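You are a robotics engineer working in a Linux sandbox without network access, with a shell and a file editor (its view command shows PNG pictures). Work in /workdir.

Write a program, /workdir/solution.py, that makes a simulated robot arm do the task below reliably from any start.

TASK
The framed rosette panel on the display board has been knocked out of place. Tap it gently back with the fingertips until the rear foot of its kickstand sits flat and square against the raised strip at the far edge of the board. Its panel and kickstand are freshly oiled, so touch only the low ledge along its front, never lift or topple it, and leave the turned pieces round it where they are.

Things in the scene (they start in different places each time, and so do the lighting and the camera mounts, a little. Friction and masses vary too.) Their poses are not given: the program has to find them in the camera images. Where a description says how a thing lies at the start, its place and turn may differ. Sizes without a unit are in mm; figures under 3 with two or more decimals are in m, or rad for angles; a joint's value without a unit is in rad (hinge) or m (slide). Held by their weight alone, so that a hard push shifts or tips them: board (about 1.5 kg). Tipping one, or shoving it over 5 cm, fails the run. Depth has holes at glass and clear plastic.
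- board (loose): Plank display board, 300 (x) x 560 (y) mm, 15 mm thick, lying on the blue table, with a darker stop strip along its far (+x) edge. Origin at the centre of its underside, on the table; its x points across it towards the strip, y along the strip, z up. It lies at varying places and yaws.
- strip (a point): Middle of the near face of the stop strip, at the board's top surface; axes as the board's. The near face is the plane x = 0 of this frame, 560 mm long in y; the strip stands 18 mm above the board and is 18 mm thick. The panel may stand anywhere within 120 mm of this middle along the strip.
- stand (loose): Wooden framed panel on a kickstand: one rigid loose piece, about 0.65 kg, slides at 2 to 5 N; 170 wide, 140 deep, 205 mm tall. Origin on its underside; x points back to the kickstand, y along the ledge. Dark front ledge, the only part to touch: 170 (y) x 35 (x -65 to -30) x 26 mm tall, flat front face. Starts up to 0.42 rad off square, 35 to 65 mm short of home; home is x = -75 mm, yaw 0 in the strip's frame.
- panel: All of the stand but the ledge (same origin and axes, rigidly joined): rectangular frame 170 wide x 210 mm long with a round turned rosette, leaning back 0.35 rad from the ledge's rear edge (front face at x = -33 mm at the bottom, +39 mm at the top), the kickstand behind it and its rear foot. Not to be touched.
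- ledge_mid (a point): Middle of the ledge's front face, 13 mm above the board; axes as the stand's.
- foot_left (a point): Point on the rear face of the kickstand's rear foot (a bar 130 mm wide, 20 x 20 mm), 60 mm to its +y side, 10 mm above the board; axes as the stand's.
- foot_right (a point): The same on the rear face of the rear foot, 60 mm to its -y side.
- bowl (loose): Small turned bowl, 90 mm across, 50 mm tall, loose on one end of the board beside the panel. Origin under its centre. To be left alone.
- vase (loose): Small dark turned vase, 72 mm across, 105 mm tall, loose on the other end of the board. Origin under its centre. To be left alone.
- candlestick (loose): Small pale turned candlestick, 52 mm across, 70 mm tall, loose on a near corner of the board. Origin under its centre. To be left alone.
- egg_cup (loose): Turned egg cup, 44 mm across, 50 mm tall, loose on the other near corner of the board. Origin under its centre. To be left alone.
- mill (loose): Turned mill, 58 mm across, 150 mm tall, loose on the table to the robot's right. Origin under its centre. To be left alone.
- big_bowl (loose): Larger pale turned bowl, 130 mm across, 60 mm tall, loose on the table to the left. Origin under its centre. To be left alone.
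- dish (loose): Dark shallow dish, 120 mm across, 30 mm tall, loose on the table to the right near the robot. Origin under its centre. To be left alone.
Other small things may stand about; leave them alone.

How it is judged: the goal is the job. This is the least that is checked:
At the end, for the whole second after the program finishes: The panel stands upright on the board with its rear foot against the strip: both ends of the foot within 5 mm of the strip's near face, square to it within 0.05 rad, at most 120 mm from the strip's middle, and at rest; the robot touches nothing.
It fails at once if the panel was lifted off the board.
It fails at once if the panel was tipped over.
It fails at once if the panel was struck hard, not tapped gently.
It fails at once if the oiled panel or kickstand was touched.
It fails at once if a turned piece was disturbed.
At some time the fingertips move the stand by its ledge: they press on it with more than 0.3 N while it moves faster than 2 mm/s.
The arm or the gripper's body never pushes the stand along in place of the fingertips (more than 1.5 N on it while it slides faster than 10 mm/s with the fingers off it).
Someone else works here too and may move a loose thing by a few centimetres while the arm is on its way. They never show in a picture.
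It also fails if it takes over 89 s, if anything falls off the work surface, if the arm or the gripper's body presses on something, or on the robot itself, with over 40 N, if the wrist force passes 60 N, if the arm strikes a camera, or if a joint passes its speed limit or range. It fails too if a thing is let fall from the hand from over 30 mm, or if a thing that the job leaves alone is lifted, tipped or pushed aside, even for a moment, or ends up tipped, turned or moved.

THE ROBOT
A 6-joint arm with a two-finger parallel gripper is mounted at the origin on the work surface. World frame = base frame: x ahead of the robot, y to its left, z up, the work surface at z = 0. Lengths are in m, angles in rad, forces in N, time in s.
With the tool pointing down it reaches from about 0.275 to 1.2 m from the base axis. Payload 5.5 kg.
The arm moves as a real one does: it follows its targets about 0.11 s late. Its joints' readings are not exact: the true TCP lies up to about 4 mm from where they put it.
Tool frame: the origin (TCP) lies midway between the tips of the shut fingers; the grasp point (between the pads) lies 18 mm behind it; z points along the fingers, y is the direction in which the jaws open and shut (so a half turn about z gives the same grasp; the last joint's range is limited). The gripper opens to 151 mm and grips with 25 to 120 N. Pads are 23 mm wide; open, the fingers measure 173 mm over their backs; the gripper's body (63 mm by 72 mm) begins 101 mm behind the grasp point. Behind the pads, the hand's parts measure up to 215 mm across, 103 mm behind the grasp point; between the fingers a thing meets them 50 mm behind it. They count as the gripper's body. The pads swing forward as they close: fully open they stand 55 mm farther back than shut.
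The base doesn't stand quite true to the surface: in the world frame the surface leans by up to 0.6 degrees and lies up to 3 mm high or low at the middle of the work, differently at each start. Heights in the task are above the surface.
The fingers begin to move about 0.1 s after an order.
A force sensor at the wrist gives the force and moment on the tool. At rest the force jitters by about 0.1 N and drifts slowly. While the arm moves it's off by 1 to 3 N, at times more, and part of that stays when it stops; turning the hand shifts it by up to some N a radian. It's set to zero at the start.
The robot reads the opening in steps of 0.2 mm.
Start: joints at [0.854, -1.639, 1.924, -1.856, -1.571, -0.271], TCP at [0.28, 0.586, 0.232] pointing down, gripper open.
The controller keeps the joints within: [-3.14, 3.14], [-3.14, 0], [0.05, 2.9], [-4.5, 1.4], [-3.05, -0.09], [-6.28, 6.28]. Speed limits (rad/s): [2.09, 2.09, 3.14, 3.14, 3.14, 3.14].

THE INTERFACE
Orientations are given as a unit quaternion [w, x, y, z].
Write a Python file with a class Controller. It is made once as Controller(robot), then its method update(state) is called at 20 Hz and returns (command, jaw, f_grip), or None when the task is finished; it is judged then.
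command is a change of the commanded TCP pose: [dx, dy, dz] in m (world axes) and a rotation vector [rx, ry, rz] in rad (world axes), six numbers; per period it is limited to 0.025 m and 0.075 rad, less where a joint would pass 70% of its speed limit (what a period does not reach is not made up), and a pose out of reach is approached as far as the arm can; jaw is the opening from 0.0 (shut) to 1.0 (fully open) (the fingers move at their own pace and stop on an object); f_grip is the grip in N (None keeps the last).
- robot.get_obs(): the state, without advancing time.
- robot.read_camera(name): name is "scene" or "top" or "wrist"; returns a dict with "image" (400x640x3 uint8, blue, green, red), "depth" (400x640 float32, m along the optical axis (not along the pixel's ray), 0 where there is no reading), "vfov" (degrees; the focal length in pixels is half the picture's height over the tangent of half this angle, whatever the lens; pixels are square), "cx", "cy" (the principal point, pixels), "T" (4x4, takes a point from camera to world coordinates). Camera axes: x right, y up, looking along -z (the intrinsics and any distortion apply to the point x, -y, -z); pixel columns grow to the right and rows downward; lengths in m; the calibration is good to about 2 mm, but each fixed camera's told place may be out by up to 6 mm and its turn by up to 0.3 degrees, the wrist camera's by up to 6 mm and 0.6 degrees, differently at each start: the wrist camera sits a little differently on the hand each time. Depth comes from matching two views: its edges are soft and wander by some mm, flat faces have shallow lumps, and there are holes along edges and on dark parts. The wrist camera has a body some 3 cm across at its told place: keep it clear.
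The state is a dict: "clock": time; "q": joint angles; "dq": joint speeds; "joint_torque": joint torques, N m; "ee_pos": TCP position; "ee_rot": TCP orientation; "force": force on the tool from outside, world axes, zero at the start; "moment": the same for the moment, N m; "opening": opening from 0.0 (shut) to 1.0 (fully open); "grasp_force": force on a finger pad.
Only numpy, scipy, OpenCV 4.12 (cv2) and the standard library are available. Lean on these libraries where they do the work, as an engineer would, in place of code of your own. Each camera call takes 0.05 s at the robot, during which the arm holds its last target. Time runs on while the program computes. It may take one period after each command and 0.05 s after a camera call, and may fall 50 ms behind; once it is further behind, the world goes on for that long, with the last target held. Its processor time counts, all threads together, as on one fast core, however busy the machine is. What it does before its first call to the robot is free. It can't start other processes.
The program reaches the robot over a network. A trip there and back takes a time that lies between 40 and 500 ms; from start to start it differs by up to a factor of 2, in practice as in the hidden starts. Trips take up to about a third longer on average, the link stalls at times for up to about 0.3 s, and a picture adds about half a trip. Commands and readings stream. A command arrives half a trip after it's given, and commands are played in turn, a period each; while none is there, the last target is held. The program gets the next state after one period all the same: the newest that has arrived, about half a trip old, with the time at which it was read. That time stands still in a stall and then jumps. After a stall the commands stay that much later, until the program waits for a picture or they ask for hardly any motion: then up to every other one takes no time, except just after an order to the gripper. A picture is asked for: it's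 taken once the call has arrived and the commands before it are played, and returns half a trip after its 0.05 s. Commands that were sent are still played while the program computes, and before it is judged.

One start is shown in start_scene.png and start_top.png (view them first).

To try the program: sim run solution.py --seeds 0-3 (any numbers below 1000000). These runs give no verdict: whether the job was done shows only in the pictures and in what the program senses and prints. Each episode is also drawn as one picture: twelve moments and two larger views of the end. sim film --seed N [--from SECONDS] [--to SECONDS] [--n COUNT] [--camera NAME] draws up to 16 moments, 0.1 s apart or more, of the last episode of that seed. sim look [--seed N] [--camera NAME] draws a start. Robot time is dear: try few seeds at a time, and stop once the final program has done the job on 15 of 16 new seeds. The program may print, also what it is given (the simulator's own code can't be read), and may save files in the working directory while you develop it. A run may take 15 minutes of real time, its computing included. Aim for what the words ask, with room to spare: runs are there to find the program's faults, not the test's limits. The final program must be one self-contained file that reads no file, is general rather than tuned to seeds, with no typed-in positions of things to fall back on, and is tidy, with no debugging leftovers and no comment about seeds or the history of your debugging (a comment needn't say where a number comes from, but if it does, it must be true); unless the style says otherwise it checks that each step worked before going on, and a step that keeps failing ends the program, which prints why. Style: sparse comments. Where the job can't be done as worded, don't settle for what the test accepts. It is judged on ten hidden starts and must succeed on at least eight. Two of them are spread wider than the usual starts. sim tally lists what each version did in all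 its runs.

View /workdir/start_scene.png

View /workdir/start_top.png

```bash
cd /workdir; ls -la; sim --help; sim run --help; sim look --help; sim film --help; nproc; python3 -c "import matplotlib; print(matplotlib.__version__)"
```

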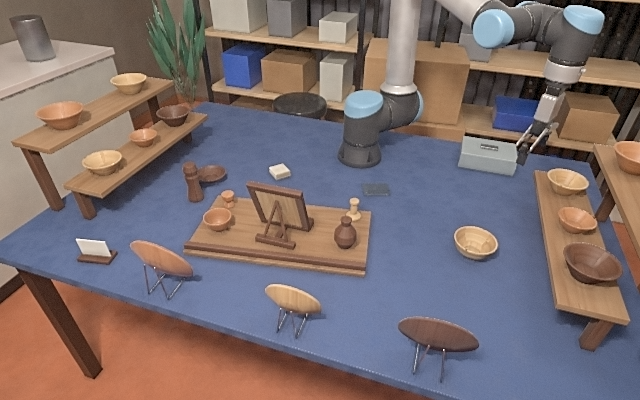

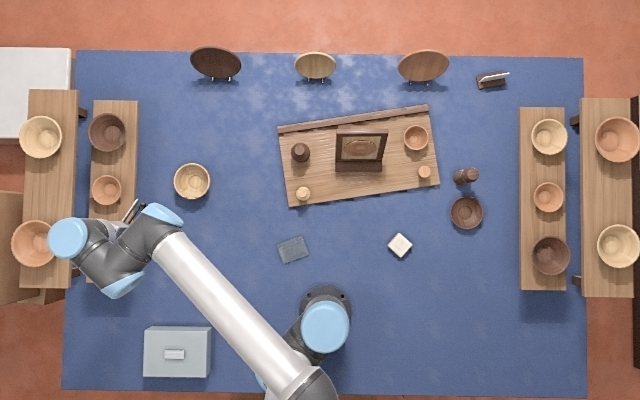

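```text
total 736
drwxr-xr-x  3 agent agent   4096 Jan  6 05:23 .
drwxr-xr-x 23 root  root    4096 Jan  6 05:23 ..
drwxr-xr-x  2 agent agent   4096 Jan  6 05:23 pics
-rw-r--r--  1 agent agent 388329 Jan  1  1970 start_scene.png
-rw-r--r--  1 agent agent 352206 Jan  1  1970 start_top.png
usage: sim [-h] {run,look,film,tally} ...

positional arguments:
  {run,look,film,tally}

options:
  -h, --help            show this help message and exit
usage: sim run [-h] [--seeds SEEDS] [--film] program

positional arguments:
  program

options:
  -h, --help     show this help message and exit
  --seeds SEEDS
  --film
usage: sim look [-h] [--seed SEED] [--camera CAMERA]

options:
  -h, --help       show this help message and exit
  --seed SEED
  --camera CAMERA
usage: sim film [-h] [--seed SEED] [--from START] [--to STOP] [--n N]
                [--camera CAMERA]

options:
  -h, --help       show this help message and exit
  --seed SEED
  --from START
  --to STOP
  --n N
  --camera CAMERA
4
Traceback (most recent call last):
  File "<string>", line 1, in <module>
    import matplotlib; print(matplotlib.__version__)
    ^^^^^^^^^^^^^^^^^
ModuleNotFoundError: No module named 'matplotlib'
```

```bash
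cd /workdir; mkdir -p dev data; cat > dev/probe.py <<'E'
import numpy as np, pickle, time
class Controller:
    def __init__(s, robot):
        s.r=robot
    def update(s, st):
        d={n:s.r.read_camera(n) for n in ("top","scene","wrist")}
        d['st']=st
        print(st)
        for n in ("top","scene","wrist"):
            print(n,{k:v for k,v in d[n].items() if k not in("image","depth")})
        import os
        k=len(os.listdir('/workdir/data'))
        pickle.dump(d,open(f'/workdir/data/p{k}.pkl','wb'))
        return None
E
sim run dev/probe.py --seeds 0-1; ls data pics; sim look --seed 2 --camera top;  sim look --seed 0 --camera wrist
```

```text
seed 0: ran (2.44 s)
  peaks (forces smoothed over 0.04 s; joint_speed as a share of its limit): {'wrist_N': 0.03, 'joint_speed': 0.0}
  printed:
    {'clock': 0.0, 'q': array([ 0.85399497, -1.6387026 ,  1.92420969, -1.85629827, -1.57079952,
           -0.27101304]), 'dq': array([ 4.69616314e-04, -2.15241375e-04, -2.03754126e-03, -1.32239371e-04,
           -1.30072669e-03, -8.65272883e-05]), 'joint_torque': array([-1.07886473e-02, -4.08945304e+01, -4.70720770e+01, -4.51200431e+00,
           -1.25215959e-02,  6.25509568e-03]), 'ee_pos': array([0.28027744, 0.58647903, 0.23200582]), 'ee_rot': array([ 2.26660350e-06,  8.45922365e-01,  5.33306059e-01, -2.00665037e-06]), 'force': array([0., 0., 0.]), 'moment': array([-3.99536270e-05, -5.62160296e-04,  3.40056609e-04]), 'grasp_force': 0.0, 'opening': 0.9996551724137931}
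    top {'vfov': 45.91415065494111, 'cx': 323.6938731237394, 'cy': 193.56275922874457, 'T': array([[-0.00735787,  0.99815428, -0.06028185,  0.34478007],
           [-0.99996235, -0.00762168, -0.0041474 , -0.0258298 ],
           [-0.00459919,  0.06024907,  0.99817278,  1.73076959],
           [ 0.        ,  0.        ,  0.        ,  1.        ]])}
    scene {'vfov': 53.33471207541914, 'cx': 325.64729061789427, 'cy': 203.78095502263068, 'T': array([[-0.29488768, -0.5971211 ,  0.745981  ,  1.44804816],
           [ 0.95544521, -0.19477888,  0.22177837,  0.29972579],
           [ 0.0128728 ,  0.77814368,  0.62795438,  0.90240996],
           [ 0.        ,  0.        ,  0.        ,  1.        ]])}
    wrist {'vfov': 49.516760715408445, 'cx': 324.2428047121627, 'cy': 194.5762435129308, 'T': array([[ 9.02332905e-01,  4.06743295e-01,  1.42671725e-01,
             3.29521433e-01],
           [-4.31039212e-01,  8.52026938e-01,  2.97077928e-01,
             6.61761777e-01],
           [-7.25698143e-04, -3.29560297e-01,  9.44134251e-01,
             4.55688679e-01],
           [ 0.00000000e+00,  0.00000000e+00,  0.00000000e+00,
             1.00000000e+00]])}
seed 1: ran (2.07 s)
  peaks (forces smoothed over 0.04 s; joint_speed as a share of its limit): {'wrist_N': 0.06, 'joint_speed': 0.0}
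  printed:
    {'clock': 0.0, 'q': array([ 0.8540012 , -1.63869698,  1.92420106, -1.85630425, -1.57079778,
           -0.27099697]), 'dq': array([-4.67715484e-04,  2.06803202e-04, -9.81038528e-04, -6.74519069e-05,
            1.59572513e-03,  1.04693587e-03]), 'joint_torque': array([-4.26459178e-01, -4.00873316e+01, -4.72238605e+01, -4.54101490e+00,
           -1.15254745e-03,  1.44804535e-02]), 'ee_pos': array([0.28027819, 0.5864869 , 0.23200878]), 'ee_rot': array([1.44823270e-07, 8.45924986e-01, 5.33301901e-01, 2.04768280e-06]), 'force': array([0., 0., 0.]), 'moment': array([0.00651576, 0.00434359, 0.00245521]), 'grasp_force': 0.0, 'opening': 0.9996551724137931}
    top {'vfov': 45.91415065494111, 'cx': 323.6938731237394, 'cy': 193.56275922874457, 'T': array([[-2.05178511e-02,  9.98122487e-01, -5.77106436e-02,
             3.40583565e-01],
           [-9.99788235e-01, -2.05749467e-02, -3.95263204e-04,
            -4.98288990e-03],
           [-1.58191451e-03,  5.76903125e-02,  9.98333274e-01,
             1.75060578e+00],
           [ 0.00000000e+00,  0.00000000e+00,  0.00000000e+00,
             1.00000000e+00]])}
    scene {'vfov': 53.33471207541914, 'cx': 325.64729061789427, 'cy': 203.78095502263068, 'T': array([[-0.26965587, -0.58460494,  0.7651946 ,  1.45818248],
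           [ 0.96292274, -0.1703798 ,  0.20916626,  0.28154283],
           [ 0.00809407,  0.79322619,  0.6088733 ,  0.85266361],
           [ 0.        ,  0.        ,  0.        ,  1.        ]])}
    wrist {'vfov': 49.516760715408445, 'cx': 324.2428047121627, 'cy': 194.5762435129308, 'T': array([[ 9.02332885e-01,  4.06743317e-01,  1.42671790e-01,
             3.29523508e-01],
           [-4.31039254e-01,  8.52026849e-01,  2.97078121e-01,
             6.61759761e-01],
           [-7.25655158e-04, -3.29560500e-01,  9.44134180e-01,
             4.55681137e-01],
           [ 0.00000000e+00,  0.00000000e+00,  0.00000000e+00,
             1.00000000e+00]])}
2 run
data:
p0.pkl
p1.pkl

pics:
picture: /workdir/pics/look_1.png
picture: /workdir/pics/look_2.png
```

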